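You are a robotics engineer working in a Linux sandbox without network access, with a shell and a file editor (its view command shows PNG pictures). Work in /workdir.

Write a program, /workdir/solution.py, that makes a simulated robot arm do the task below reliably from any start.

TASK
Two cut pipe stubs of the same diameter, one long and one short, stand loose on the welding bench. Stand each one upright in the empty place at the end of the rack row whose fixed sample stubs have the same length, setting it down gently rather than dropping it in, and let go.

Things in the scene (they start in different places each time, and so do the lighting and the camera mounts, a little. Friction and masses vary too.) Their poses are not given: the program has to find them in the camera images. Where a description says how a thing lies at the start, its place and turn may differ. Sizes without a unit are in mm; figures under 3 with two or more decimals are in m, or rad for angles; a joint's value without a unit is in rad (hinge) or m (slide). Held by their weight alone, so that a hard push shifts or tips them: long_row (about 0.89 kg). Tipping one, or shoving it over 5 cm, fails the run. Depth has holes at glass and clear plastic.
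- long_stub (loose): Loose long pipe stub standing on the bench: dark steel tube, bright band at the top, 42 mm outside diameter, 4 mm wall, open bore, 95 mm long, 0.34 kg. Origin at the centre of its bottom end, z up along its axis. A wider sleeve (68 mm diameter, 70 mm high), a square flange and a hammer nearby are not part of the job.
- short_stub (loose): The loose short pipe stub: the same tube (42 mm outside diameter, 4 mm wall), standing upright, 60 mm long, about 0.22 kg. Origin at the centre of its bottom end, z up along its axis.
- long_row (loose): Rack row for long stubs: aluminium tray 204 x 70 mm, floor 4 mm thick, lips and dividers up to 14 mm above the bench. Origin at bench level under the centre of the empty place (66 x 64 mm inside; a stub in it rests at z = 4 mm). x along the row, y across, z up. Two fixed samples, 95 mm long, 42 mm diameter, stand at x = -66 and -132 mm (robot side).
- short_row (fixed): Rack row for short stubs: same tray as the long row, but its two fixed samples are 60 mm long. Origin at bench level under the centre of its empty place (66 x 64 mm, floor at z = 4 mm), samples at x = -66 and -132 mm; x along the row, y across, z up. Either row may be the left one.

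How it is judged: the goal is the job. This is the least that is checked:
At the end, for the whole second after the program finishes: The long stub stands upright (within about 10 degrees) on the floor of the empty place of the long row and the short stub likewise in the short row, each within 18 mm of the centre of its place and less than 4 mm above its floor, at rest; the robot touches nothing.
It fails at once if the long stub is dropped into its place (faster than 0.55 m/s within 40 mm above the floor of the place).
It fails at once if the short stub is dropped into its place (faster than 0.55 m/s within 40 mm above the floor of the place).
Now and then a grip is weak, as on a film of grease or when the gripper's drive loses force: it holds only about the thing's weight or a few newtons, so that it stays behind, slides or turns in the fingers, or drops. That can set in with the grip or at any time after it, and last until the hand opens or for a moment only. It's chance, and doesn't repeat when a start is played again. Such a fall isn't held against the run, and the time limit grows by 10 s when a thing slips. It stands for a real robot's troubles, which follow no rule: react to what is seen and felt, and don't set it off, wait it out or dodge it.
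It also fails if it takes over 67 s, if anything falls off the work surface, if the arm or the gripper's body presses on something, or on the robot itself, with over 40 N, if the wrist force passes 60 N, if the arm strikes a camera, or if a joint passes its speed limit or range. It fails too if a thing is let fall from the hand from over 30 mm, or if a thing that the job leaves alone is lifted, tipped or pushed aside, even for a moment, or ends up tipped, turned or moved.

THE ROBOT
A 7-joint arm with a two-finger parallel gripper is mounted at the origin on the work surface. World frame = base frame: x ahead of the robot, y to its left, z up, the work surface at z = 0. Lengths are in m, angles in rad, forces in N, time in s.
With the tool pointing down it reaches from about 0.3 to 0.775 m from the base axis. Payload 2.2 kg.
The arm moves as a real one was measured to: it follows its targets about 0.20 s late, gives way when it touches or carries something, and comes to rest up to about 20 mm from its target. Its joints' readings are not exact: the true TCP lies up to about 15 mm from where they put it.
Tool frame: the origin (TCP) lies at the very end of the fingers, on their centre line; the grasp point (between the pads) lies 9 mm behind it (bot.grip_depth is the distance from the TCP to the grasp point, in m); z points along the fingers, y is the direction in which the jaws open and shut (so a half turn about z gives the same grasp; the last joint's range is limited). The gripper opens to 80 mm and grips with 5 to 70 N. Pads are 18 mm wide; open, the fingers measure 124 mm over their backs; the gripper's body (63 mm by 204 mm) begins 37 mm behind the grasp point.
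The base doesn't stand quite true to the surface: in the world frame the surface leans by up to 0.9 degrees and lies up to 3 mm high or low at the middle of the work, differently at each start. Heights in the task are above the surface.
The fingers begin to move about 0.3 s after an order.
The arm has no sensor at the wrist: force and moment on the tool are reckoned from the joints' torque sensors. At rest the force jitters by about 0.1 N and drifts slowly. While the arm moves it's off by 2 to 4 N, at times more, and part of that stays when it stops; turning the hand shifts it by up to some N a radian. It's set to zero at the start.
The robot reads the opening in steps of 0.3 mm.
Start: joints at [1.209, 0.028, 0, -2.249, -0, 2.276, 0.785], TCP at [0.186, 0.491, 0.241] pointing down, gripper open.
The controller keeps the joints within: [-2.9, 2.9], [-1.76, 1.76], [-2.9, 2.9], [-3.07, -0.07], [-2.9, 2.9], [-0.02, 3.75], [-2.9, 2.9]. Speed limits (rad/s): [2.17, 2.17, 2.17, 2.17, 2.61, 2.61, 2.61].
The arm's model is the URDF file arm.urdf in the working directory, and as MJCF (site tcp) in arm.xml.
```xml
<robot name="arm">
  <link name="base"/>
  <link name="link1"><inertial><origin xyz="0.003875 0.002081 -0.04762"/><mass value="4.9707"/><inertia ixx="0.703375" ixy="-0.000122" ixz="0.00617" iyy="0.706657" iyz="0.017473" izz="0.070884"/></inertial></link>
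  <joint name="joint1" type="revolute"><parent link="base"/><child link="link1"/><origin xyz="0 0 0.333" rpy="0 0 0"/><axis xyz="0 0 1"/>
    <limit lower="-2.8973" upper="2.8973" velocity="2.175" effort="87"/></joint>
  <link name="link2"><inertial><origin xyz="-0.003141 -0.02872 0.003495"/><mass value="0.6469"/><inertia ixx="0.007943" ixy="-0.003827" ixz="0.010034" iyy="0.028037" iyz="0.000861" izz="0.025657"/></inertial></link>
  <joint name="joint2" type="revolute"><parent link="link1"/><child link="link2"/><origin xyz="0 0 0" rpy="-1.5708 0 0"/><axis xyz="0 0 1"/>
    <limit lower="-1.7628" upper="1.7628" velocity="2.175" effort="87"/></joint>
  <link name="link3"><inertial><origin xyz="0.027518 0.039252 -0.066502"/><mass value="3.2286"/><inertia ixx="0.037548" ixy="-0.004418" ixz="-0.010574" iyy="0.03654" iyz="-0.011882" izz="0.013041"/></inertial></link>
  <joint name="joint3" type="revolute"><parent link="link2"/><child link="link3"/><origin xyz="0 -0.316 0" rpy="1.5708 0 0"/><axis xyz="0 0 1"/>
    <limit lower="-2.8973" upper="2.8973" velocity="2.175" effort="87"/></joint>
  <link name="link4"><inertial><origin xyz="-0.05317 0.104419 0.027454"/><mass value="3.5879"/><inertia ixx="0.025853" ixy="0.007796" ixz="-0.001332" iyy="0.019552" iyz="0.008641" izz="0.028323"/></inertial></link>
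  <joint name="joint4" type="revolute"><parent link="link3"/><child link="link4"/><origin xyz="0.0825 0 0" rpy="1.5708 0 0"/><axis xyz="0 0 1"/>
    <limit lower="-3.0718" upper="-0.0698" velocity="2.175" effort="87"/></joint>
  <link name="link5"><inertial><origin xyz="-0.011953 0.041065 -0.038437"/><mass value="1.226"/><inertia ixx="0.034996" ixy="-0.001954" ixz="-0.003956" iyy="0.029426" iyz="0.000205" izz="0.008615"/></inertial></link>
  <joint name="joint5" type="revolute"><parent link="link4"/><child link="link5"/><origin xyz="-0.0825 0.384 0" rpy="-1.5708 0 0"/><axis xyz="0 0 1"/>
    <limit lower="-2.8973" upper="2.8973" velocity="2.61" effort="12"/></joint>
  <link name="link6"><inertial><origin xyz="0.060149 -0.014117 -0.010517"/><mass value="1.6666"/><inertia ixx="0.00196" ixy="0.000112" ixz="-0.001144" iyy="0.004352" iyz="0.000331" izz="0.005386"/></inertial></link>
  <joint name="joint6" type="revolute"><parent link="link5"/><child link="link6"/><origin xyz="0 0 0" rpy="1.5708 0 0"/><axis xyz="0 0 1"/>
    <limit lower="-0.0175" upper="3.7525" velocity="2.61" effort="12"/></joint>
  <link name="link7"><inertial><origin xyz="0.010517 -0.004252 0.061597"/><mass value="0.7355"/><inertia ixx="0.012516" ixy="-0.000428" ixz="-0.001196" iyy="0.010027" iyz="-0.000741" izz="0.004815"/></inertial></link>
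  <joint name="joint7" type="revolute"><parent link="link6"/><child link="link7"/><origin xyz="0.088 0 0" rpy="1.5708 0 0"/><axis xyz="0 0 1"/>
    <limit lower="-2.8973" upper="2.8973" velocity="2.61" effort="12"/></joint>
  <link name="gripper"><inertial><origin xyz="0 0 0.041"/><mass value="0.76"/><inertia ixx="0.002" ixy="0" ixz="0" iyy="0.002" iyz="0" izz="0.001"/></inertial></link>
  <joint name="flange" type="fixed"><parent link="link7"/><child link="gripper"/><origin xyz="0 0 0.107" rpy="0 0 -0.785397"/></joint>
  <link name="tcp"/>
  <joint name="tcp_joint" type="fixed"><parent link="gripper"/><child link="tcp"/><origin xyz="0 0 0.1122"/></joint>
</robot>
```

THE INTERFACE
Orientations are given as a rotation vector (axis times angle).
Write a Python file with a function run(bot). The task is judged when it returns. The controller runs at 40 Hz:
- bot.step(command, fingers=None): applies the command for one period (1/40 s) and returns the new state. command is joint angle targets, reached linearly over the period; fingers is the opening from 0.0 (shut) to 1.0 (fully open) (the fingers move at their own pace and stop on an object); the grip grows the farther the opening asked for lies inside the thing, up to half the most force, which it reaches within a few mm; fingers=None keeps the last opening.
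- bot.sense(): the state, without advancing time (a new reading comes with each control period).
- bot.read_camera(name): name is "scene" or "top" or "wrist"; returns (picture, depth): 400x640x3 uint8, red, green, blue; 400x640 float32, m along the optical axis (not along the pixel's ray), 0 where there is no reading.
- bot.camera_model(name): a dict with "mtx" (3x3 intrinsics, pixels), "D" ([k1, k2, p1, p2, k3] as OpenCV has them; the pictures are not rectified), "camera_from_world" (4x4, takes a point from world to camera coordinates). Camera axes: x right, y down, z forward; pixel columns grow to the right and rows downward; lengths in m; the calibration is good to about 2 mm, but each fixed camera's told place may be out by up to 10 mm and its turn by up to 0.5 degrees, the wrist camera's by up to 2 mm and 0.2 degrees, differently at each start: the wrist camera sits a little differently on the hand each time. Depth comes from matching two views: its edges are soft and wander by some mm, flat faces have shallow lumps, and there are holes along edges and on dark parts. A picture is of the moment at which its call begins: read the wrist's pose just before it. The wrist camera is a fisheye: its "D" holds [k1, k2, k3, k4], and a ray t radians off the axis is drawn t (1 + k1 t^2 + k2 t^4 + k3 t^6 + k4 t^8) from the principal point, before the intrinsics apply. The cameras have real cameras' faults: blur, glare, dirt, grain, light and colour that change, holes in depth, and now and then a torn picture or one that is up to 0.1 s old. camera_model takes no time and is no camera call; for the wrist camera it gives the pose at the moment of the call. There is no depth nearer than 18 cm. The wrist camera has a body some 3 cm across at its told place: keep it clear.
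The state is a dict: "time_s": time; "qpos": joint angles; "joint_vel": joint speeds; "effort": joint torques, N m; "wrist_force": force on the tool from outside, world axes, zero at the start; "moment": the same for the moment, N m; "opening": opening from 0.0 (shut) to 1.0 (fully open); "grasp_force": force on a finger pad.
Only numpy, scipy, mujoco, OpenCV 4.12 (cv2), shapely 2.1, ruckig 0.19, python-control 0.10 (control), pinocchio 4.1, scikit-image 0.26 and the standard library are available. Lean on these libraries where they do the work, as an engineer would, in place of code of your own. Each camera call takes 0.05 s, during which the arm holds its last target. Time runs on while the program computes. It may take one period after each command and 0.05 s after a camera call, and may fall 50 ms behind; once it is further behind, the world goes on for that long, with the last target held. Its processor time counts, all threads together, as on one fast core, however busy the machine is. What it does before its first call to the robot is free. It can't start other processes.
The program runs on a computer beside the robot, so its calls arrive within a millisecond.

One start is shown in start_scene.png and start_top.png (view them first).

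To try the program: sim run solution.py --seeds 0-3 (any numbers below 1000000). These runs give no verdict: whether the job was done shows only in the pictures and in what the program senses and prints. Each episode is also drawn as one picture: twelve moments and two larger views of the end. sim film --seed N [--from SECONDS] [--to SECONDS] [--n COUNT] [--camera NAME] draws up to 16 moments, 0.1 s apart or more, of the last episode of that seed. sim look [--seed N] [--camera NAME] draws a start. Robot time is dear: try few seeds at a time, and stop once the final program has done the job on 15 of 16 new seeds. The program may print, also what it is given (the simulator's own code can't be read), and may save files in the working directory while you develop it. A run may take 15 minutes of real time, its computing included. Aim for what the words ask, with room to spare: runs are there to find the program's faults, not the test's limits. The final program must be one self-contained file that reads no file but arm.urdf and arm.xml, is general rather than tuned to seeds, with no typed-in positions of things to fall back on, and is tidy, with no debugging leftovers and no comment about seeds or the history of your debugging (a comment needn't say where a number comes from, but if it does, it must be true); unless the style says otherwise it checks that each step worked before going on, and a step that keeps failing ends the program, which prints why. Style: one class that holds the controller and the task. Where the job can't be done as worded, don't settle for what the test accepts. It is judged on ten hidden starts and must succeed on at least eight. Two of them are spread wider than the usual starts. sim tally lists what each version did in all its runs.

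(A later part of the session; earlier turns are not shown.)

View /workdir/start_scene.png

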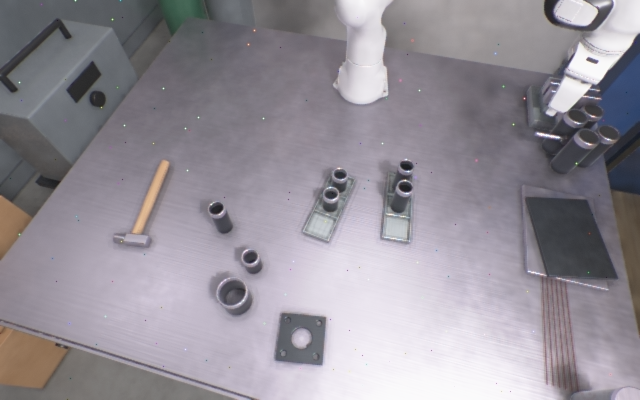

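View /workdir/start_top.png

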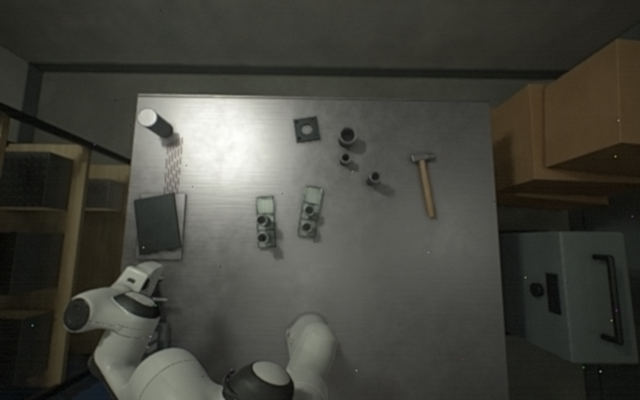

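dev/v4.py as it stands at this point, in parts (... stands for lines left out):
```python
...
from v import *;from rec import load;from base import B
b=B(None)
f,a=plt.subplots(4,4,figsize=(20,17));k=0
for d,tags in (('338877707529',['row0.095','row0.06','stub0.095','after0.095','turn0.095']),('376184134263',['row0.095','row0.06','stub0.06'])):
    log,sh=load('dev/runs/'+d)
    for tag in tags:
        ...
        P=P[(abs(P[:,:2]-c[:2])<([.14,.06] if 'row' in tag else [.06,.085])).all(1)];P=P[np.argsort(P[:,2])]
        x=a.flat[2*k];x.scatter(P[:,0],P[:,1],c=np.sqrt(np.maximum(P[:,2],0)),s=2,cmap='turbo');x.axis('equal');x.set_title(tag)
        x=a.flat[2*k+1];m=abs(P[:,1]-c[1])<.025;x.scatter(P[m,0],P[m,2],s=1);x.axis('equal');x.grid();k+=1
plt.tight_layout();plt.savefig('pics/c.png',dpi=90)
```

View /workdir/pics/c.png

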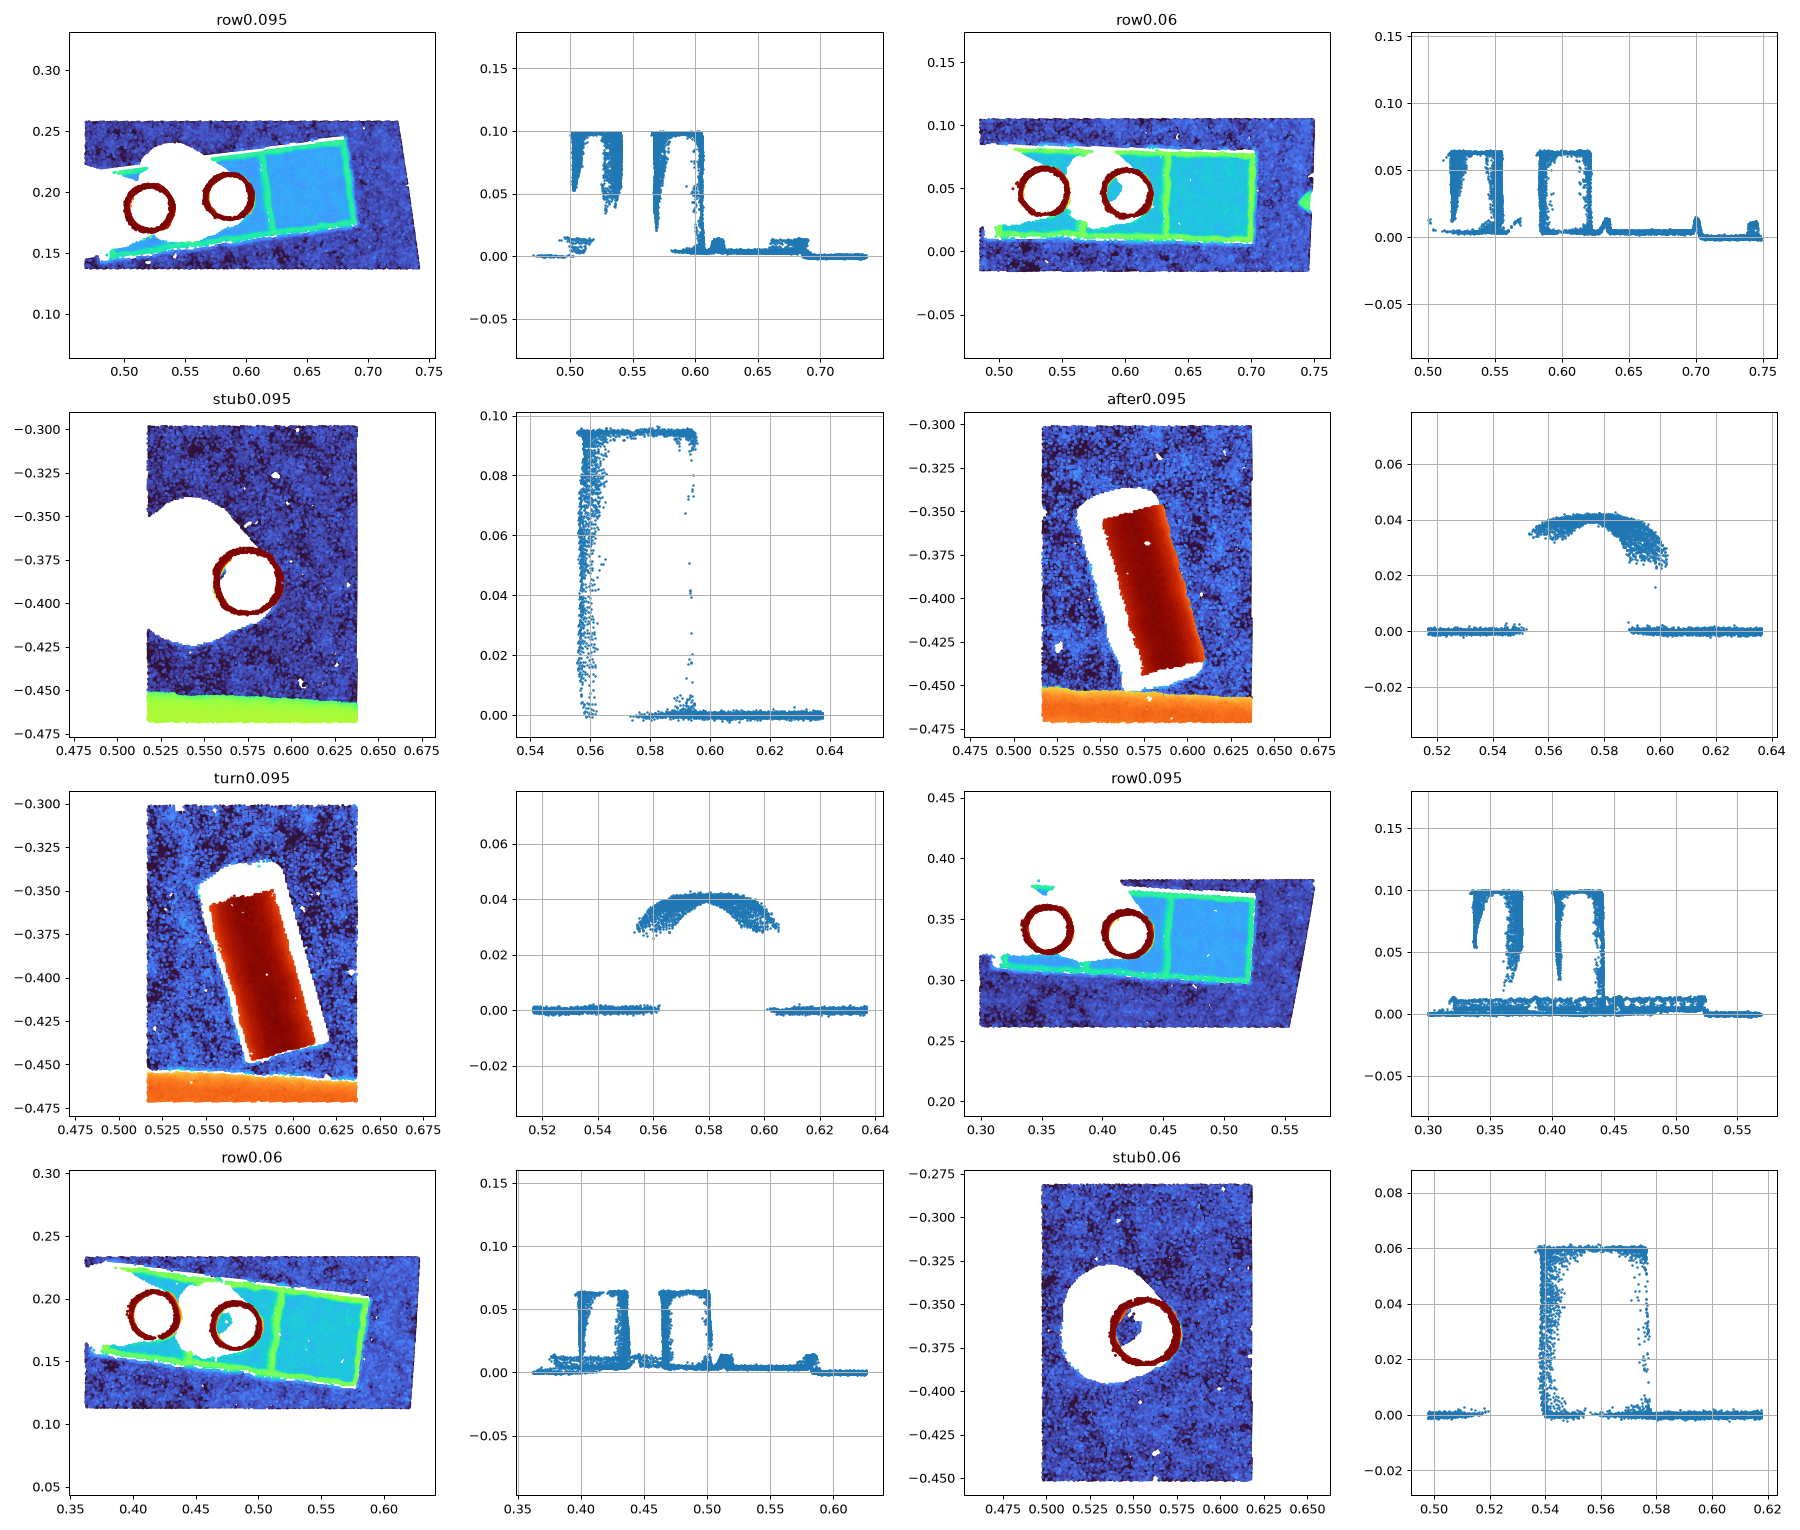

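```bash
cd /workdir; cat > solution.py <<'E'
"""Stand two loose pipe stubs in the rack rows whose samples have the same length.

The scene camera finds things roughly and the wrist camera measures them from close by, which
cancels most of the arm's own error. Each stub is looked at, moved and looked at again until it is
seen standing in its place; one that has toppled is first stood up on a free part of the bench.

A pose is a pair (grasp point, hand rotation matrix). A position is x and y as the arm reckons
them, and the height above the bench.
"""
from itertools import permutations, product
from types import SimpleNamespace

import cv2
import mujoco
import numpy as np
import ruckig
from scipy.interpolate import BPoly, CubicSpline
from scipy.optimize import least_squares
from scipy.spatial import cKDTree
from scipy.spatial.transform import Rotation, Slerp
from skimage.feature import peak_local_max

# The things
LENGTHS = {"long": 0.095, "short": 0.060}
RADIUS = 0.021
MID_WALL = 0.019
WEIGHT_PER_METRE = 35.0
PITCH = 0.066
FLOOR = 0.004
LIP = 0.014
UP = np.array([0.0, 0.0, 1.0])

# The arm's response
PERIOD = 1 / 40
LAG = 0.225
JOINT_STIFFNESS = np.diag([39.0, 44, 66, 21, 55, 47, 19])
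TOOL_STIFFNESS = np.diag([375.0, 375, 375, 17, 17, 17])
JOINT_FRICTION = np.array([0.73, 0.92, 0.61, 0.70, 0.51, 0.93, 0.47])
SAG_FORCE = 4.0

# Motion; a pace is a speed and an acceleration of the grasp point
JOINT_SPEED = np.array([1.1, 1.1, 1.1, 1.1, 1.5, 1.5, 1.8])
JOINT_ACCELERATION = 2.5 * JOINT_SPEED
TRAVEL_PACE = (0.5, 1.0)
CARRY_PACE = (0.22, 0.5)
CLOSE_PACE = (0.12, 0.4)
TOUCH_PACE = (0.03, 0.4)
KNOTS = np.linspace(0, 1, 25)
BUMP_FORCE = 18.0
TOUCH_FORCE = 4.0
TRAVEL_HEIGHT = 0.18
VIEW_DISTANCE = 0.14
CARRY_HEIGHTS = (0.04, 0.055, 0.085, 0.12)

# The hand; a part is a box with rounded upright edges: centre, half sizes, radius
GRIP_BELOW_TOP = 0.021
AJAR, SHUT = 0.82, 0.38
HELD_OPENING = (0.46, 0.58)
FIRM_GRIP = 24.0
MARGIN = 0.018
FINGERS = ((0, 0, -0.014), (0.011, 0.055, 0.023), 0)
BODY = ((0, 0, -0.080), (0.032, 0.102, 0.043), 0)
CAMERA = ((0.055, -0.005, -0.085), (0.032, 0.020, 0.020), 0)
WRIST = ((0, 0, -0.200), (0, 0, 0.090), 0.055)
HAND = (FINGERS, BODY, CAMERA, WRIST)

ATTEMPTS = 6


class StubRacker:
    """The arm's controller and the task. A step that fails raises RuntimeError."""

    def __init__(self, bot):
        cv2.setNumThreads(1)
        self.bot = bot
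        self.model = mujoco.MjModel.from_xml_path("arm.xml")
        self.data = mujoco.MjData(self.model)
        self.model.site("tcp").pos[2] -= bot.grip_depth
        self.rays = {}
        self.stubs = []
        self.clutter = np.empty((0, 3))
        self.scene_offsets = []
        self.bench_levels = []
        self.fingers = 1.0
        self.load = 0.0
        self.state = bot.sense()
        self.home = self.target = np.array(self.state["qpos"])
        self.history = [np.r_[self.state["time_s"], self.target]]

    # ---------------------------------------------------------------- task

    def run(self):
        try:
            self.retry("survey", self.survey)
            hand = self.pose()[0][:2]
            for stub in sorted(self.stubs, key=lambda s: np.linalg.norm(s.row.place - hand)):
                self.retry(f"{stub.name} row", self.measure_row, stub.row)
            for stub in self.stubs:
                self.retry(f"{stub.name} stub", self.rack, stub)
            for stub in self.stubs[:-1]:
                if not self.still_standing(stub):
                    self.retry(f"{stub.name} stub", self.rack, stub)
            self.report("done: both stubs stand in their places")
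        except RuntimeError as reason:
            self.report(f"giving up: {reason}")

    def report(self, message):
        print(f"{self.state['time_s']:5.1f} s  {message}")

    def retry(self, name, action, *arguments):
        for _ in range(ATTEMPTS):
            try:
                return action(*arguments)
            except RuntimeError as error:
                reason = f"{name}: {error}"
                self.report(reason)
                self.withdraw()
        raise RuntimeError(f"{reason} ({ATTEMPTS} attempts)")

    def rack(self, stub):
        """Bring the stub from wherever it is to its place, and see that it stands there."""
        self.locate(stub)
        if self.is_lying(stub):
            self.report(f"{stub.name} stub lies on its side")
            self.stand_up(stub)
            self.locate(stub)
            if self.is_lying(stub):
                raise RuntimeError("it did not stay standing")
        if not self.is_seated(stub):
            self.transfer(stub)
            self.locate(stub)
            if not self.is_seated(stub):
                raise RuntimeError("it does not stand on the floor of its place")
        offset = np.linalg.norm(stub.centre[:2] - stub.row.place)
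        self.report(f"{stub.name} stub stands {1000 * offset:.1f} mm from the centre of its place")

    @staticmethod
    def is_lying(stub):
        return stub.axis[2] < np.cos(np.radians(40))

    @staticmethod
    def is_seated(stub):
        return (stub.axis[2] > np.cos(np.radians(7))
                and np.linalg.norm(stub.centre[:2] - stub.row.place) < 0.014
                and abs(stub.centre[2] - stub.length / 2 - FLOOR) < 0.0035)

    def still_standing(self, stub):
        rims = self.find_rims(self.from_scene(self.scan("scene")), stub.length + FLOOR)
        return any(np.linalg.norm(rim - stub.centre[:2]) < 0.008 for rim, _ in rims)

    def transfer(self, stub):
        """Carry a standing stub to its place; on trouble, set it down at the nearest free spot."""
        obstacles = self.obstacles(stub)
        grasp = self.plan_grasp(self.grip_point(stub), stub.axis, self.yaw(self.pose()), obstacles)
        rest = stub.length - GRIP_BELOW_TOP
        goal = self.plan_grasp(np.r_[stub.row.place, rest + FLOOR], UP, stub.row.yaw, obstacles)
        route = self.plan_carry(stub, grasp, goal, obstacles)
        self.move((grasp[0] + 0.045 * stub.axis, grasp[1]), TRAVEL_PACE)
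        self.pick(stub, grasp, route[0])
        if self.follow(self.joint_path(route), CARRY_PACE, until=self.grip_weak):
            self.set_down(stub, rest + FLOOR)
            return
        weak = self.grip_weak()
        if self.holding():
            track = np.array([position[:2] for position, _ in route])
            here = np.argmin(np.linalg.norm(track - self.pose()[0][:2], axis=1))
            free = cKDTree(obstacles[:, :2]).query(track)[0] > RADIUS + 0.012
            spots = [i for i in np.flatnonzero(free) if (weak or i < here) and self.clearance(
                [(np.r_[track[i], rest], route[i][1])], HAND, obstacles) > MARGIN / 2]
            ends = [0, len(route) - 1] if weak else [0]
            spot = min(spots + ends, key=lambda i: abs(i - here))
            if spot != here:
                way = route[here + 1:spot + 1] if spot > here else route[spot:here][::-1]
                self.follow(self.joint_path([self.pose()] + way), CARRY_PACE, until=self.empty)
        self.set_down(stub, rest)
        raise RuntimeError("the grip gave way while carrying" if weak else "bumped while carrying")

    def stand_up(self, stub):
        """Take a lying stub with the hand aslant and swing it upright onto the bench."""
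        grasp, swing = self.plan_stand_up(stub, self.obstacles(stub))
        self.travel((np.r_[grasp[0][:2], TRAVEL_HEIGHT], grasp[1]))
        self.move((grasp[0] + 0.05 * UP, grasp[1]), TRAVEL_PACE)
        self.pick(stub, grasp, swing[0])
        self.follow(self.joint_path(swing), CARRY_PACE, until=self.empty)
        self.set_down(stub, stub.length - GRIP_BELOW_TOP)

    def pick(self, stub, grasp, lifted):
        self.fingers = AJAR
        self.move(grasp, CLOSE_PACE)
        self.settle()
        self.fingers = SHUT
        self.wait(1.2, until=lambda: not self.grip_weak())
        self.wait(0.1)
        if self.grip_weak():
            raise RuntimeError("the fingers got no firm grip")
        self.load = WEIGHT_PER_METRE * stub.length
        if not self.follow(self.joint_path(self.line(self.pose(), lifted)), CLOSE_PACE,
                           until=self.grip_weak):
            self.set_down(stub, grasp[0][2])
            raise RuntimeError("the grip gave way while lifting")

    def set_down(self, stub, height):
        """Lower the stub until it is felt to rest, expected at this height of the grasp point."""
        position, rotation = self.pose()
        stub.centre, stub.axis = np.r_[position[:2], stub.length / 2], UP
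        for level, pace in ((height + 0.03, CLOSE_PACE), (height - 0.018, TOUCH_PACE)):
            if self.empty() or self.pose()[0][2] < level + 0.015:
                continue
            self.settle()
            hanging = self.state["wrist_force"][2]
            path = self.joint_path(self.line(self.pose(), (np.r_[position[:2], level], rotation)))
            if not self.follow(path, pace, until=lambda: self.empty() or self.resting(hanging)):
                break
        self.load = 0.0
        if self.empty():
            stub.lost = True
            raise RuntimeError("it slipped out of the fingers")
        self.withdraw()

    def withdraw(self):
        """Stop pressing, let go and rise clear of everything on the bench."""
        position, rotation = self.pose()
        if self.fingers == SHUT:
            self.fingers, self.load = AJAR, 0.0
            eased = np.r_[position[:2], max(position[2], self.pose(self.state["qpos"])[0][2])]
            self.move((eased, rotation), TRAVEL_PACE, guarded=False)
            self.wait(1.2, until=lambda: self.state["opening"] > AJAR - 0.1)
        if position[2] < TRAVEL_HEIGHT:
            self.move((np.r_[position[:2], TRAVEL_HEIGHT], rotation), TRAVEL_PACE, guarded=False)

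    def holding(self):
        return HELD_OPENING[0] < self.state["opening"] < HELD_OPENING[1]

    def empty(self):
        return self.state["opening"] < HELD_OPENING[0]

    def grip_weak(self):
        return not self.holding() or self.state["grasp_force"] < FIRM_GRIP

    def resting(self, hanging_force):
        """Whether something both pushes the hand up and keeps it from sinking."""
        held_up = self.kinematics(self.state["qpos"])[0][2] - self.kinematics(self.expected())[0][2]
        return held_up > 0.003 and self.state["wrist_force"][2] - hanging_force > TOUCH_FORCE

    # ---------------------------------------------------------------- planning

    def obstacles(self, moving):
        """Points on everything but the given stub."""
        points = [self.from_scene(self.clutter)]
        for stub in self.stubs:
            row = stub.row
            parts = [self.tube_points([-i * PITCH, 0, FLOOR + row.length / 2], UP, row.length)
                     for i in (1, 2)] + [self.lip_points()[::4]]
            points.append(np.vstack(parts) @ self.turn("z", row.yaw).T + np.r_[row.place, 0])
            if stub is not moving:
                points.append(self.tube_points(self.best_centre(stub), stub.axis, stub.length))
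        return np.vstack(points)

    @staticmethod
    def clearance(poses, parts, obstacles):
        """Least distance, up to MARGIN, from the parts at any of the poses to the obstacles."""
        least = MARGIN
        for position, rotation in poses:
            local = (obstacles - position) @ rotation
            for centre, half, radius in parts:
                gap = np.abs(local - centre) - half
                gap = np.maximum(gap[gap[:, 2] < MARGIN], 0)
                aside = np.maximum(np.hypot(gap[:, 0], gap[:, 1]) - radius, 0)
                least = np.hypot(aside, gap[:, 2]).min(initial=least)
            if least == 0:
                break
        return least

    @staticmethod
    def lowest(pose, parts):
        position, rotation = pose
        return min(position[2] + rotation[2] @ centre - np.abs(rotation[2]) @ half
                   - radius * np.hypot(*rotation[2, :2]) for centre, half, radius in parts)

    @staticmethod
    def held_part(stub):
        return (0, 0, stub.length / 2 - GRIP_BELOW_TOP), (0, 0, stub.length / 2), RADIUS

    def grip_point(self, stub):
        return self.best_centre(stub) + (stub.length / 2 - GRIP_BELOW_TOP) * stub.axis

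    def plan_grasp(self, point, axis, yaw, obstacles):
        """The pose along a stub's axis that has most room and is turned least from the yaw."""
        options = []
        for turn in np.radians(np.arange(-180, 180, 10)):
            pose = point, self.tilt(axis) @ self.downward(yaw + turn)
            room = self.clearance([pose], HAND, obstacles)
            if room > 0.002:
                options.append((room - 0.004 * abs(turn), pose))
        for _, pose in sorted(options, key=lambda option: -option[0]):
            if self.reachable([pose]):
                return pose
        raise RuntimeError("no room or no reach for the hand")

    def plan_carry(self, stub, grasp, goal, obstacles):
        """A short, low, level curve from above the grasp to above the goal."""
        start, end = grasp[0][:2], goal[0][:2]
        along = end - start
        across = np.array([-along[1], along[0]]) / max(np.linalg.norm(along), 0.1)
        bearing = np.arctan2(end[1], end[0]) + np.pi / 4
        yaws = [bearing + self.wrap(self.yaw(pose) - bearing) for pose in (grasp, goal)]
        rotations = [self.downward(yaw) for yaw in np.interp(KNOTS, (0, 1), yaws)]
        bends = np.linspace(-0.21, 0.21, 7)
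        options = []
        for first, second in product(bends, bends):
            corners = [start, start + along / 4 + first * across,
                       end - along / 4 + second * across, end]
            track = BPoly(np.array(corners)[:, None], [0, 1])(KNOTS)
            length = np.linalg.norm(np.diff(track, axis=0), axis=1).sum()
            if np.hypot(*track.T).max() < max(0.75, np.hypot(*start), np.hypot(*end)) + 0.001:
                options += [(length + 3 * lift, lift, track) for lift in CARRY_HEIGHTS]
        parts = (self.held_part(stub), FINGERS, BODY, CAMERA)
        for _, lift, track in sorted(options, key=lambda option: option[0]):
            height = lift + max(grasp[0][2], stub.length - GRIP_BELOW_TOP)
            route = [(np.r_[xy, height], rotation) for xy, rotation in zip(track, rotations)]
            tall = obstacles[obstacles[:, 2] > lift - MARGIN]
            if self.clearance(route[::-1], parts, tall) > 0.9 * MARGIN and self.reachable(route):
                return route
        raise RuntimeError("no clear way to its place")

    def plan_stand_up(self, stub, obstacles):
        """A slanted grasp near a lying stub's top, and the swing that leaves the stub upright."""
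        point, rest = self.grip_point(stub), stub.length - GRIP_BELOW_TOP
        heading, lean = np.arctan2(stub.axis[1], stub.axis[0]), np.arccos(stub.axis[2])
        grasps = []
        for slant, side in product(np.radians([40, 30, 50, 20]), (1, -1)):
            yaw = heading + (side < 0) * np.pi
            in_hand = self.turn("y", side * (lean - slant))
            grasp = point, self.tilt(stub.axis) @ self.downward(yaw) @ in_hand
            room = self.clearance([(point + rise * UP, grasp[1]) for rise in (0, 0.03, 0.06)],
                                  HAND, obstacles)
            if room > 0 and self.lowest(grasp, HAND[1:]) > 0.012:
                grasps.append((room, grasp, yaw, in_hand))
        spots = self.free_spots(point[:2], obstacles)
        turns = np.radians([0, 30, -30, 60, -60, 90, -90, 130, -130])
        for _, grasp, yaw, in_hand in sorted(grasps, key=lambda option: -option[0]):
            above = np.r_[point[:2], TRAVEL_HEIGHT], grasp[1]
            if not self.reachable([above, grasp], obstacles):
                continue
            for spot, turn, lift in product(spots, turns, CARRY_HEIGHTS[1::2]):
                rotation = self.downward(yaw + turn) @ in_hand
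                landing = [(np.r_[spot, rest + rise], rotation) for rise in (0.05, 0)]
                if (self.lowest(landing[-1], HAND) < 0.015
                        or self.clearance(landing, HAND, obstacles) < MARGIN):
                    continue
                swing = self.line((np.r_[point[:2], rest + lift], grasp[1]),
                                  (np.r_[spot, rest + lift], rotation))
                swung = [(position, hand @ in_hand.T) for position, hand in swing]
                if (self.reachable([above] + swing + landing, obstacles)
                        and self.clearance(swing, HAND, obstacles) > MARGIN / 2
                        and self.clearance(swung, [self.held_part(stub)], obstacles) > MARGIN / 2):
                    return grasp, swing
        raise RuntimeError("it lies where the hand cannot stand it up")

    @staticmethod
    def free_spots(near, obstacles):
        """A few spots of empty bench in easy reach, nearest first."""
        spots = near + 0.05 * (np.indices((13, 13)).reshape(2, -1).T - 6)
        spots = spots[(np.abs(np.hypot(*spots.T) - 0.53) < 0.1) & (spots[:, 0] > 0.3)
                      & (cKDTree(obstacles[:, :2]).query(spots)[0] > 0.08)]
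        return sorted(spots, key=lambda spot: np.linalg.norm(spot - near))[:12:3]

    def reachable(self, poses, obstacles=None):
        """Whether the joints can pass through the poses, with the forearm's end kept clear."""
        try:
            path = self.joint_path(poses, self.posture(poses[0]))
        except RuntimeError:
            return False
        for joints in path if obstacles is not None else ():
            self.kinematics(joints)
            wrist = self.data.body("link6").xpos
            if wrist[2] < 0.11 or np.linalg.norm(obstacles - wrist, axis=1).min() < 0.1:
                return False
        return True

    # ---------------------------------------------------------------- seeing

    def survey(self):
        """Find both rows, both stubs and all else on the bench with the scene camera."""
        points = self.scan("scene", frames=5)[:, :3]
        raised = cKDTree(points[(points[:, 2] > 0.005) & (points[:, 2] < 0.02), :2])
        clutter = points[points[:, 2] > 0.008]
        lips = self.lip_points()
        lips = lips[lips[:, 0] > -PITCH / 2]
        self.stubs = []
        for name, length in LENGTHS.items():
            options = []
            for rims in permutations(self.find_rims(points, length)[:6], 3):
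                (inner, outer, loose), scores = zip(*rims)
                step = outer - inner
                spacing, yaw = np.linalg.norm(step), np.arctan2(step[1], step[0])
                place = (inner + outer) / 2 + 1.5 * PITCH * step / spacing
                outline = (lips @ self.turn("z", yaw).T)[:, :2] + place
                if (abs(spacing - PITCH) < 0.008 and step @ outer > 0
                        and np.linalg.norm(loose - [inner, outer], axis=1).min() > 0.05):
                    tray = np.mean(raised.query(outline)[0] < 0.005)
                    options.append((sum(scores) + tray, place, yaw, loose))
            if not options:
                raise RuntimeError(f"the {name} stub and its row were not both found")
            _, place, yaw, loose = max(options, key=lambda option: option[0])
            row = SimpleNamespace(length=length, place=place, yaw=yaw, measured=False)
            self.stubs.append(SimpleNamespace(name=name, length=length, row=row, axis=UP, lost=False,
                                              centre=np.r_[loose, length / 2], measured=False))
            clutter = clutter[~self.on_row(clutter, place, yaw, 0.015)
                              & (np.linalg.norm(clutter[:, :2] - loose, axis=1) > RADIUS + 0.014)]
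        clutter = clutter[cKDTree(clutter).query_ball_point(clutter, 0.008, return_length=True) > 5]
        self.clutter = self.thin(clutter, 0.007)

    def measure_row(self, row):
        """Fit the row's samples and lips in a wrist view, and return that view's points."""
        place = row.place if row.measured else self.from_scene(row.place[None])[0]
        along = np.array([np.cos(row.yaw), np.sin(row.yaw)])
        points = self.look(np.r_[place - 0.045 * along, LENGTHS["long"] + FLOOR], row.yaw)
        guesses = [rim + PITCH * along for rim, _ in self.find_rims(points, row.length + FLOOR)]
        guesses = [guess for guess in guesses if np.linalg.norm(guess - place) < 0.04]
        if not guesses:
            raise RuntimeError("the row's samples are not in the wrist camera's view")
        guess = min(guesses, key=lambda guess: np.linalg.norm(guess - place))
        near = points[self.on_row(points, guess, row.yaw, 0.01), :3]
        low = self.thin(near[np.abs(near[:, 2] - LIP) < 0.005], 0.003)[:, :2]
        high = self.thin(near[np.abs(near[:, 2] - row.length - FLOOR) < 0.004], 0.003)[:, :2]
        high = high[(high - guess) @ along < -PITCH / 2]
        lips = cKDTree(self.lip_points()[:, :2])
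        samples = cKDTree([[-PITCH, 0], [-2 * PITCH, 0]])

        def misfit(x):
            rotation = self.turn("z", x[2])[:2, :2]
            return np.r_[lips.query((low - x[:2]) @ rotation)[0],
                         samples.query((high - x[:2]) @ rotation)[0] - MID_WALL]

        fit = least_squares(misfit, np.r_[guess, row.yaw], loss="cauchy", f_scale=0.002,
                            x_scale=[1, 1, 10], max_nfev=25)
        if np.sum(fit.fun[:len(low)] < 0.003) < 40 or np.median(np.abs(fit.fun)) > 0.003:
            raise RuntimeError("what the wrist camera sees does not fit a row")
        if not row.measured:
            self.scene_offsets.append(np.r_[row.place, guess - row.place])
        row.place, row.yaw, row.measured = fit.x[:2], fit.x[2], True
        return points

    def locate(self, stub):
        """Measure the stub's centre and axis with the wrist camera, once it is at rest."""
        if stub.lost:
            self.search(stub)
        for _ in range(ATTEMPTS):
            guess = self.best_centre(stub)
            if np.linalg.norm(guess[:2] - stub.row.place) < 0.02:
                points = self.measure_row(stub.row)
            else:
                points = self.look(np.r_[guess[:2], stub.length], self.view_yaw(stub))
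            found = self.fit_stub(stub, points, guess)
            if found is None:
                stub.lost = True
                raise RuntimeError("it is not where it was expected")
            centre, axis = found
            if not stub.measured and axis is UP:
                self.scene_offsets.append(np.r_[stub.centre[:2], (centre - stub.centre)[:2]])
            steady = stub.axis @ axis > 0.99 and np.linalg.norm(centre - guess) < 0.003
            stub.centre, stub.axis, stub.measured = centre, axis, True
            if axis is UP or steady:
                return
        raise RuntimeError("it keeps moving")

    def view_yaw(self, stub):
        """The yaw of the likely grasp, so that the hand need not turn after it has looked."""
        try:
            return self.yaw(self.plan_grasp(
                np.r_[self.best_centre(stub)[:2], stub.length - GRIP_BELOW_TOP],
                UP, stub.row.yaw, self.obstacles(stub)))
        except RuntimeError:
            return stub.row.yaw

    def search(self, stub):
        """Find a lost stub as the largest thing in the scene view that is not accounted for."""
        known = cKDTree(self.obstacles(stub))
        for joints in (self.target, self.home):
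            self.follow(np.linspace(self.target, joints, len(KNOTS)), TRAVEL_PACE)
            self.settle()
            points = self.scan("scene")[:, :3]
            points = self.from_scene(points[(points[:, 2] > 0.025) & (points[:, 2] < 0.12)])
            points = self.thin(points[known.query(points)[0] > 0.012], 0.004)
            lumps = cKDTree(points).query_ball_point(points, 0.6 * stub.length)
            lump = max(lumps, key=len, default=[])
            if len(lump) > 25:
                stub.centre, stub.axis = points[lump].mean(axis=0), UP
                stub.lost, stub.measured = False, True
                return
        raise RuntimeError("it is nowhere to be seen")

    def fit_stub(self, stub, points, guess):
        """The centre and the axis, towards the top, of the stub near the guess, or None."""
        length = stub.length
        points = points[(points[:, 2] > LIP + 0.005)
                        & (np.linalg.norm(points[:, :2] - guess[:2], axis=1) < length / 2 + 0.04)]
        rims = self.find_rims(points, length + FLOOR / 2)
        points = self.thin(points, 0.003)
        points = points[cKDTree(self.obstacles(stub)).query(points[:, :3])[0] > 0.008]
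        if len(points) < 80:
            return None
        middle = np.median(points[:, :3], axis=0)
        standing = [(np.r_[rim, length / 2], UP) for rim, _ in rims
                    if np.linalg.norm(rim - guess[:2]) < 0.035]
        leaning = [(middle - 0.014 * UP, self.turn("z", heading) @ self.turn("y", lean) @ UP)
                   for lean in (0.4, 1.4) for heading in np.radians(np.arange(0, 360, 72))]
        for starts, needed in ((standing, 0.75), (standing + leaning, 0.6)):
            fits = [self.fit_tube(points[:, :3], length, *start) for start in starts]
            if fits:
                centre, axis, on_tube = max(fits, key=lambda fit: fit[2].sum())
                if on_tube.mean() > needed:
                    return self.find_ends(points[on_tube], length, centre, axis)
        return None

    def fit_tube(self, points, length, centre, axis):
        """Fit a tube from a starting pose; returns its centre, its axis and the points on it."""
        frame = self.tilt(axis)

        def direction(x):
            return frame @ np.r_[x[3:], 1] / np.sqrt(1 + x[3:] @ x[3:])

        def misfit(x, cloud):
            relative = cloud - x[:3]
            along = relative @ direction(x)
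            radial = np.sqrt(np.maximum((relative ** 2).sum(axis=1) - along ** 2, 0)) - MID_WALL
            return np.copysign(np.hypot(radial, np.maximum(np.abs(along) - length / 2, 0)), radial)

        x = least_squares(misfit, np.r_[centre, 0, 0], args=(points[::1 + len(points) // 500],),
                          loss="cauchy", f_scale=0.003, x_scale=[1, 1, 1, 30, 30], max_nfev=25).x
        return x[:3], direction(x), np.abs(misfit(x, points)) < 0.003

    @staticmethod
    def find_ends(points, length, centre, axis):
        """Slide a fitted tube to where its points end, and point its axis to the top."""
        axis = axis * np.sign(axis[2])
        along = (points[:, :3] - centre) @ axis
        first, last = np.percentile(along, (1, 98))
        if axis[2] > np.cos(np.radians(7)):
            top = centre + last * axis
            return top - length / 2 * UP, UP
        if axis[2] > np.cos(np.radians(40)):
            return centre + (last - length / 2) * axis, axis
        if last - first < length - 0.015:
            return None
        lower, upper = (np.median(points[np.abs(along - end) < 0.008, 3]) for end in (first, last))
        return centre + (first + last) / 2 * axis, axis if upper > lower else -axis

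    @staticmethod
    def find_rims(points, height):
        """Centres and scores, best first, of stub-sized rings near this height."""
        cell, band = 0.002, 0.014
        points = points[points[:, 2] > height - band]
        if len(points) == 0:
            return []
        corner = points[:, :2].min(axis=0) - 25 * cell
        cells = np.round((points[:, :2] - corner) / cell).astype(int)
        tops = np.zeros(cells.max(axis=0) + 25, np.float32)
        np.maximum.at(tops, tuple(cells.T), points[:, 2].astype(np.float32))
        tops = cv2.morphologyEx(tops, cv2.MORPH_CLOSE, np.ones((3, 3)))
        radius = cell * np.hypot(*np.mgrid[-20:21, -20:21])

        def share(mask, inner, outer):
            ring = ((radius >= inner) & (radius <= outer)).astype(np.float32)
            return cv2.filter2D(mask.astype(np.float32), -1, ring / ring.sum())

        filled, taller = tops > 0, tops > height + band
        score = (share(filled & ~taller, MID_WALL - 0.003, MID_WALL + 0.003)
                 - share(filled, 0.029, 0.04) - share(taller, 0, 0.03))
        peaks = peak_local_max(score, min_distance=12, threshold_abs=0.25, exclude_border=False)
        return [(corner + cell * peak, score[tuple(peak)]) for peak in peaks]

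    def look(self, point, yaw):
        """Scan with the wrist camera from above the point."""
        self.fingers = 1.0
        self.travel((point + VIEW_DISTANCE * UP, self.downward(yaw)))
        self.settle()
        return self.scan("wrist")

    def scan(self, name, frames=3):
        """Rows of x, y, height above the bench and brightness, from the median of some frames."""
        camera = self.bot.camera_model(name)
        pictures, depths = zip(*(self.bot.read_camera(name) for _ in range(frames)))
        depths = np.sort(depths, axis=0)[::-1]
        count = (depths > 0).sum(axis=0)
        middle = np.array([count // 2, np.maximum(count - 1, 0) // 2])
        depth = np.where(count > 0, np.take_along_axis(depths, middle, 0).mean(axis=0), np.nan)
        solid = np.hypot(*np.gradient(depth)) * camera["mtx"][0, 0] < 4 * depth
        pose = np.linalg.inv(camera["camera_from_world"])
        points = self.pixel_rays(name, camera)[solid] * depth[solid, None]
        brightness = sum(picture[..., 1].astype(np.float32) for picture in pictures)
        points = np.c_[points @ pose[:3, :3].T + pose[:3, 3], cv2.blur(brightness, (3, 3))[solid]]
        reach = np.hypot(points[:, 0], points[:, 1])
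        points = points[(reach > 0.2) & (reach < 0.95) & (points[:, 0] > 0)
                        & (points[:, 2] > -0.05) & (points[:, 2] < 0.2)]
        plane = self.fit_bench(points[::23, :3])
        points[:, 2] -= points[:, :2] @ plane[:2] + plane[2]
        # Straighten upright things about the height at which the stubs are gripped.
        points[:, :2] += np.outer(points[:, 2] - 0.055, plane[:2])
        if name == "wrist":
            below = self.pose()[0][:2]
            self.bench_levels.append(np.r_[below, below @ plane[:2] + plane[2]])
        return points

    @staticmethod
    def fit_bench(points):
        """Coefficients of the plane z = a x + b y + c on which most of the points lie."""
        if len(points) < 300:
            raise RuntimeError("the camera gives too little depth")
        basis = np.c_[points[:, :2], np.ones(len(points))]
        plane = np.array([0, 0, np.percentile(points[:, 2], 35)])
        for tolerance in (0.015, 0.008, 0.005, 0.003, 0.003):
            near = np.abs(points[:, 2] - basis @ plane) < tolerance
            plane = np.linalg.lstsq(basis[near], points[near, 2], rcond=None)[0]
        return plane

    def pixel_rays(self, name, camera):
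        if name not in self.rays:
            matrix, distortion = camera["mtx"], camera["D"]
            pixels = np.dstack(np.meshgrid(np.arange(640.0), np.arange(400.0)))
            if name == "wrist":
                rays = (pixels - matrix[:2, 2]) / np.diag(matrix)[:2]
                drawn = np.linalg.norm(rays, axis=2, keepdims=True) + 1e-9
                angles = np.linspace(0, 0.95, 500)
                table = angles * np.polyval([*distortion[::-1], 1], angles ** 2)
                rays *= np.tan(np.interp(drawn, table, angles)) / drawn
            else:
                rays = cv2.undistortPoints(pixels.reshape(-1, 1, 2), matrix, distortion)
            self.rays[name] = np.dstack([rays.reshape(pixels.shape), np.ones(pixels.shape[:2])])
        return self.rays[name]

    def from_scene(self, points):
        """Correct scene camera points by the offsets that the wrist camera has found nearby."""
        points = points.copy()
        if self.scene_offsets:
            points[:, :2] += self.interpolate(self.scene_offsets, points)
        return points

    def best_centre(self, stub):
        return stub.centre if stub.measured else self.from_scene(stub.centre[None])[0]

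    def bench_level(self, position):
        return self.interpolate(self.bench_levels, position[None])[0, 0] if self.bench_levels else 0

    # ---------------------------------------------------------------- geometry

    @staticmethod
    def interpolate(samples, points):
        """Inverse-distance mean, at the points, of samples given as x, y and values."""
        samples = np.array(samples)
        weights = 1 / (((points[:, None, :2] - samples[:, :2]) ** 2).sum(axis=2) + 0.03 ** 2)
        return weights @ samples[:, 2:] / weights.sum(axis=1, keepdims=True)

    @staticmethod
    def thin(points, spacing):
        cells = np.floor(points[:, :3] / spacing).astype(np.int64) @ [1 << 32, 1 << 16, 1]
        return points[np.unique(cells, return_index=True)[1]]

    def on_row(self, points, place, yaw, margin):
        local = (points[:, :2] - place) @ self.turn("z", yaw)[:2, :2] + [PITCH, 0]
        return (np.abs(local) < np.array([0.102, 0.035]) + margin).all(axis=1)

    @staticmethod
    def lip_points():
        """The crests of a tray's lips and dividers, in the row's frame."""
        sides = product(np.arange(-0.1665, 0.035, 0.001), (-0.0335, 0.0335), [LIP])
        crosses = product((0.0345, -0.033, -0.099, -0.1665), np.arange(-0.033, 0.034, 0.001), [LIP])
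        return np.array([*sides, *crosses])

    def tube_points(self, centre, axis, length):
        angle, along = np.meshgrid(np.radians(np.arange(0, 360, 20)), np.linspace(-0.5, 0.5, 11))
        wall = np.dstack([RADIUS * np.cos(angle), RADIUS * np.sin(angle), length * along])
        return wall.reshape(-1, 3) @ self.tilt(axis).T + centre

    @staticmethod
    def turn(axis, angle):
        return Rotation.from_euler(axis, angle).as_matrix()

    @staticmethod
    def tilt(axis):
        """The least rotation that takes the vertical to the axis."""
        return Rotation.align_vectors([axis], [UP])[0].as_matrix()

    def downward(self, yaw):
        return self.turn("z", yaw) @ np.diag([1.0, -1, -1])

    @staticmethod
    def yaw(pose):
        return np.arctan2(pose[1][0, 1], -pose[1][1, 1])

    @staticmethod
    def wrap(angle):
        return (angle + np.pi) % (2 * np.pi) - np.pi

    @staticmethod
    def line(start, end):
        rotations = Slerp([0, 1], Rotation.from_matrix([start[1], end[1]]))(KNOTS).as_matrix()
        return list(zip(np.linspace(start[0], end[0], len(KNOTS)), rotations))

    # ---------------------------------------------------------------- arm

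    def kinematics(self, joints):
        """World position, rotation and Jacobian of the grasp point."""
        self.data.qpos[:] = joints
        mujoco.mj_kinematics(self.model, self.data)
        mujoco.mj_comPos(self.model, self.data)
        site, jacobian = self.data.site("tcp"), np.zeros((6, 7))
        mujoco.mj_jacSite(self.model, self.data, jacobian[:3], jacobian[3:], site.id)
        return site.xpos.copy(), site.xmat.reshape(3, 3).copy(), jacobian

    def pose(self, joints=None):
        position, rotation, _ = self.kinematics(self.target if joints is None else joints)
        return position - self.bench_level(position) * UP, rotation

    def posture(self, pose):
        """Elbow-up joint angles from which to start solving for the pose."""
        bearing = np.arctan2(pose[0][1], pose[0][0])
        return np.r_[bearing, 0.3, 0, -2.0, 0, 2.3, self.wrap(np.pi / 4 + bearing - self.yaw(pose))]

    def joint_path(self, poses, joints=None):
        """Joint angles for successive poses, with the upper arm and forearm rolled least."""
        joints = self.target if joints is None else joints
        unroll = np.diag([0, 0, 0.01, 0, 0.005, 0, 0])
        low, high = self.model.jnt_range.T
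        path = []
        for position, rotation in poses:
            position = position + self.bench_level(position) * UP
            for _ in range(40):
                at, turned, jacobian = self.kinematics(joints)
                error = np.r_[position - at, Rotation.from_matrix(rotation @ turned.T).as_rotvec()]
                change = np.linalg.solve(jacobian.T @ jacobian + unroll ** 2 + 1e-5 * np.eye(7),
                                         jacobian.T @ error - unroll ** 2 @ joints)
                size = np.abs(change).max()
                joints = joints + change / max(1, size / 0.3)
                if size < 2e-4:
                    break
            if np.abs(error).max() > 0.001 or np.minimum(joints - low, high - joints).min() < 0.1:
                raise RuntimeError("out of the arm's reach")
            path.append(joints)
        return np.array(path)

    def travel(self, pose):
        """Swing the joints straight to a pose, high above the bench."""
        joints = self.joint_path([pose], self.posture(pose))[0]
        if not self.follow(np.linspace(self.target, joints, len(KNOTS)), TRAVEL_PACE):
            raise RuntimeError("the hand bumped into something")

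    def move(self, pose, pace, guarded=True):
        if not self.follow(self.joint_path(self.line(self.pose(), pose)), pace, guarded=guarded):
            raise RuntimeError("the hand bumped into something")

    def follow(self, path, pace, until=lambda: False, guarded=True):
        """Run along a joint path; brake and return False on a bump or when the condition holds."""
        knots = np.linspace(0, 1, len(path))
        path = path + np.outer(1 - knots, self.target - path[0])
        curve = CubicSpline(knots, path)
        positions = [self.kinematics(joints)[0] for joints in path]
        rates = np.r_[np.linalg.norm(np.diff(positions, axis=0), axis=1).max(),
                      np.abs(np.diff(path, axis=0)).max(axis=0)] / knots[1] + 1e-4
        timer = ruckig.Ruckig(1, PERIOD)
        plan, progress = ruckig.InputParameter(1), ruckig.OutputParameter(1)
        plan.current_position, plan.target_position = [0.0], [1.0]
        plan.max_velocity = [min(np.r_[pace[0], JOINT_SPEED] / rates)]
        plan.max_acceleration = [min(np.r_[pace[1], JOINT_ACCELERATION] / rates)]
        plan.max_jerk = [8 * plan.max_acceleration[0]]
        self.state = self.bot.sense()
        start_force, unhindered = self.state["wrist_force"], True
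        while True:
            result = timer.update(plan, progress)
            progress.pass_to_input(plan)
            self.step(curve(np.clip(progress.new_position[0], 0, 1)))
            push = np.linalg.norm(self.state["wrist_force"] - start_force)
            if unhindered and (until() or (guarded and push > BUMP_FORCE)):
                unhindered = False
                plan.control_interface = ruckig.ControlInterface.Velocity
                plan.max_acceleration = [2 * plan.max_acceleration[0]]
                plan.max_jerk = [4 * plan.max_jerk[0]]
            if result != ruckig.Result.Working:
                return unhindered

    def settle(self):
        """Hold the target until the arm has stood still for a tenth of a second."""
        self.wait(LAG - 0.05)
        recent = [self.state["qpos"]]
        for _ in range(round(0.8 / PERIOD)):
            self.step(self.target)
            recent = recent[-4:] + [self.state["qpos"]]
            if len(recent) == 5 and np.ptp(recent, axis=0).max() < 0.001:
                return

    def wait(self, duration, until=lambda: False):
        for _ in range(round(duration / PERIOD)):
            self.step(self.target)
            if until():
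                return

    def expected(self):
        """Where the joints should be by now, given how late the arm follows."""
        times, *angles = np.transpose(self.history)
        window = self.state["time_s"] - LAG + PERIOD * np.arange(-3, 4)
        return np.array([np.interp(window, times, angle).mean() for angle in angles])

    def step(self, target):
        """One control period: the target, plus feedback and allowances for friction and weight."""
        velocity = (target - self.target) / PERIOD
        self.target = target
        self.history = self.history[-20:] + [np.r_[self.state["time_s"] + PERIOD, target]]
        error = self.expected() - self.state["qpos"]
        jacobian = self.kinematics(target)[2]
        torque = (JOINT_FRICTION * np.clip(velocity / 0.02 + error / 0.005, -1, 1)
                  + jacobian[2] * (SAG_FORCE + self.load))
        stiffness = JOINT_STIFFNESS + jacobian.T @ TOOL_STIFFNESS @ jacobian
        command = target + np.clip(error, -0.04, 0.04) + np.linalg.solve(stiffness, torque)
        self.state = self.bot.step(command, self.fingers)


def run(bot):
    StubRacker(bot).run()
E
cat > dev/mk.sh <<'E'
#!/bin/bash
# solution + recorder (+ optional extra) -> dev/try.py
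cd /workdir; cat solution.py dev/rec.py > dev/try.py
cat >> dev/try.py <<'F'
class Dbg(StubRacker):
    def locate(s,st):
        super().locate(st); s.report(f'  loc {st.name} {st.centre.round(4)} base {1e3*(st.centre[2]-st.length/2):.1f} ax {st.axis.round(2)} row {st.row.place.round(4)} {st.row.yaw:.2f}')
    def plan_carry(s,st,g,goal,o):
        t=time.process_time();r=super().plan_carry(st,g,goal,o); s.report(f'  carry lift {r[0][0][2]-g[0][2]:.3f} yaws {s.yaw(g):.2f} {s.yaw(goal):.2f} room {s.clearance([g],HAND,o):.3f} {s.clearance([goal],HAND,o):.3f} cpu {time.process_time()-t:.2f}');return r
Main=Dbg
def run(bot):
    r=Rec(bot);b=Main(r);r.owner=b
    try:b.run()
    finally:r.save()
F
[ -n "$1" ] && cat $1 >> dev/try.py; true
E
chmod +x dev/mk.sh
cat > dev/off.py <<'E'
import sys;sys.path[:0]=['dev','.']
from solution import *;from rec import load;import time
import matplotlib; matplotlib.use('Agg'); import matplotlib.pyplot as plt
class Fake:
    grip_depth=.0088
    def __init__(s,sh):s.sh=sh;s.use('survey')
    def use(s,t):s.q=[x for x in s.sh if x[5]==t];s.i=0
    def sense(s):return s.q[0][1]
    def camera_model(s,n):return s.q[0][2]
    def read_camera(s,n):s.i+=1;return s.q[s.i%len(s.q)][3:5]
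def setup(d):
    f=Fake(load('dev/runs/'+d)[1]);b=StubRacker(f);b.survey()
    def look(*a): b.target=f.sense()['qpos'];return b.scan('wrist')
    b.look=look
    for s in b.stubs:
        f.use(f'row{s.length}');print(s.row);b.measure_row(s.row);print(s.row)
    return f,b
if __name__=='__main__':
  fig,a=plt.subplots(1,2,figsize=(18,10))
  for k,d in enumerate(('338877707529','376184134263')):
    f,b=setup(d)
    for s in b.stubs:
        f.use(f'stub{s.length}');t=time.time();b.locate(s);print(s.centre,s.axis,time.time()-t);o=b.obstacles(s);t=time.time()
        g=b.plan_grasp(b.grip_point(s),s.axis,0,o);G=b.plan_grasp(np.r_[s.row.place,s.length-.017],UP,s.row.yaw,o);r=b.plan_carry(s,g,G,o);print(len(o),r[0][0],time.time()-t)
        a[k].plot(*np.array([p[:2] for p,_ in r]).T)
    a[k].scatter(*o[:,:2].T,c=o[:,2],s=4,cmap='turbo');a[k].axis('equal')
    s=b.stubs[0]
    for tag in('after0.095','turn0.095'):
        f.use(tag);t=time.time();b.locate(s);print(tag,s.centre,s.axis,time.time()-t)
        if b.is_lying(s):t=time.time();g,sw=b.plan_stand_up(s,b.obstacles(s));print(g,sw[-1],time.time()-t)
  plt.tight_layout();plt.savefig('pics/c.png',dpi=80)
E
OMP_NUM_THREADS=1 python dev/off.py
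```

View /workdir/pics/c.png

```text
namespace(length=0.095, place=array([0.65002132, 0.20448788]), yaw=np.float64(0.1503714280071348), measured=False)
namespace(length=0.095, place=array([0.65088421, 0.20442611]), yaw=np.float64(0.13700170339801965), measured=True)
namespace(length=0.06, place=array([0.66709306, 0.04465852]), yaw=np.float64(-0.0302937599187751), measured=False)
namespace(length=0.06, place=array([0.66689583, 0.04431265]), yaw=np.float64(-0.023825487584415963), measured=True)
[ 0.57601502 -0.38813228  0.04750548] [0. 0. 1.] 0.07646989822387695
4633 [ 0.57601502 -0.38813228  0.11400548] 0.05657505989074707
[ 0.52257684 -0.16789827  0.03101146] [0. 0. 1.] 0.08407855033874512
4633 [ 0.52257684 -0.16789827  0.08001146] 0.07464289665222168
after0.095 [ 0.57877385 -0.39474063  0.02240748] [-0.26134286  0.96523388 -0.00484421] 0.32656216621398926
(array([ 0.57184826, -0.36916193,  0.02227911]), array([[-2.00202592e-01,  9.65245207e-01,  1.67989921e-01],
       [ 7.39420727e-01,  2.61345923e-01, -6.20447659e-01],
       [-6.42787610e-01, -3.75117881e-18, -7.66044443e-01]])) (array([ 0.52184826, -0.31916193,  0.129     ]), array([[-1.67018125e-01,  9.65245207e-01, -2.01014022e-01],
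       [ 6.16858466e-01,  2.61345923e-01,  7.42417633e-01],
       [ 7.69149256e-01, -5.55111512e-17, -6.39069184e-01]])) 0.04063582420349121
turn0.095 [ 0.58300013 -0.39856598  0.02239862] [-0.24810238  0.96829816 -0.02904972] 0.32456231117248535
(array([ 0.57642541, -0.37290608,  0.0216288 ]), array([[-1.90137692e-01,  9.68706984e-01,  1.59544467e-01],
       [ 7.42072602e-01,  2.48207129e-01, -6.22672847e-01],
       [-6.42787610e-01, -7.75586781e-17, -7.66044443e-01]])) (array([ 0.52642541, -0.32290608,  0.129     ]), array([[-0.15395369,  0.96870698, -0.19469217],
       [ 0.60085306,  0.24820713,  0.75984789],
       [ 0.78439394,  0.        , -0.62026296]])) 0.03997802734375
namespace(length=0.095, place=array([0.48265031, 0.3311741 ]), yaw=np.float64(-0.060532019782107184), measured=False)
namespace(length=0.095, place=array([0.48728791, 0.33395479]), yaw=np.float64(-0.061151803181320144), measured=True)
namespace(length=0.06, place=array([0.54363883, 0.17159196]), yaw=np.float64(-0.062418809995957406), measured=False)
namespace(length=0.06, place=array([0.54713315, 0.16928827]), yaw=np.float64(-0.13293926487540328), measured=True)
[ 0.58522387 -0.02932736  0.04867606] [0. 0. 1.] 0.07646894454956055
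4632 [ 0.58522387 -0.02932736  0.11517606] 0.05257987976074219
[ 0.55724671 -0.36600308  0.03095154] [0. 0. 1.] 0.08292579650878906
4632 [ 0.55724671 -0.36600308  0.07995154] 0.06587815284729004
after0.095 [ 0.58494442 -0.03281483  0.0483648 ] [0. 0. 1.] 0.07478785514831543
turn0.095 [ 0.58455324 -0.03713362  0.04819477] [0. 0. 1.] 0.07433700561523438
```

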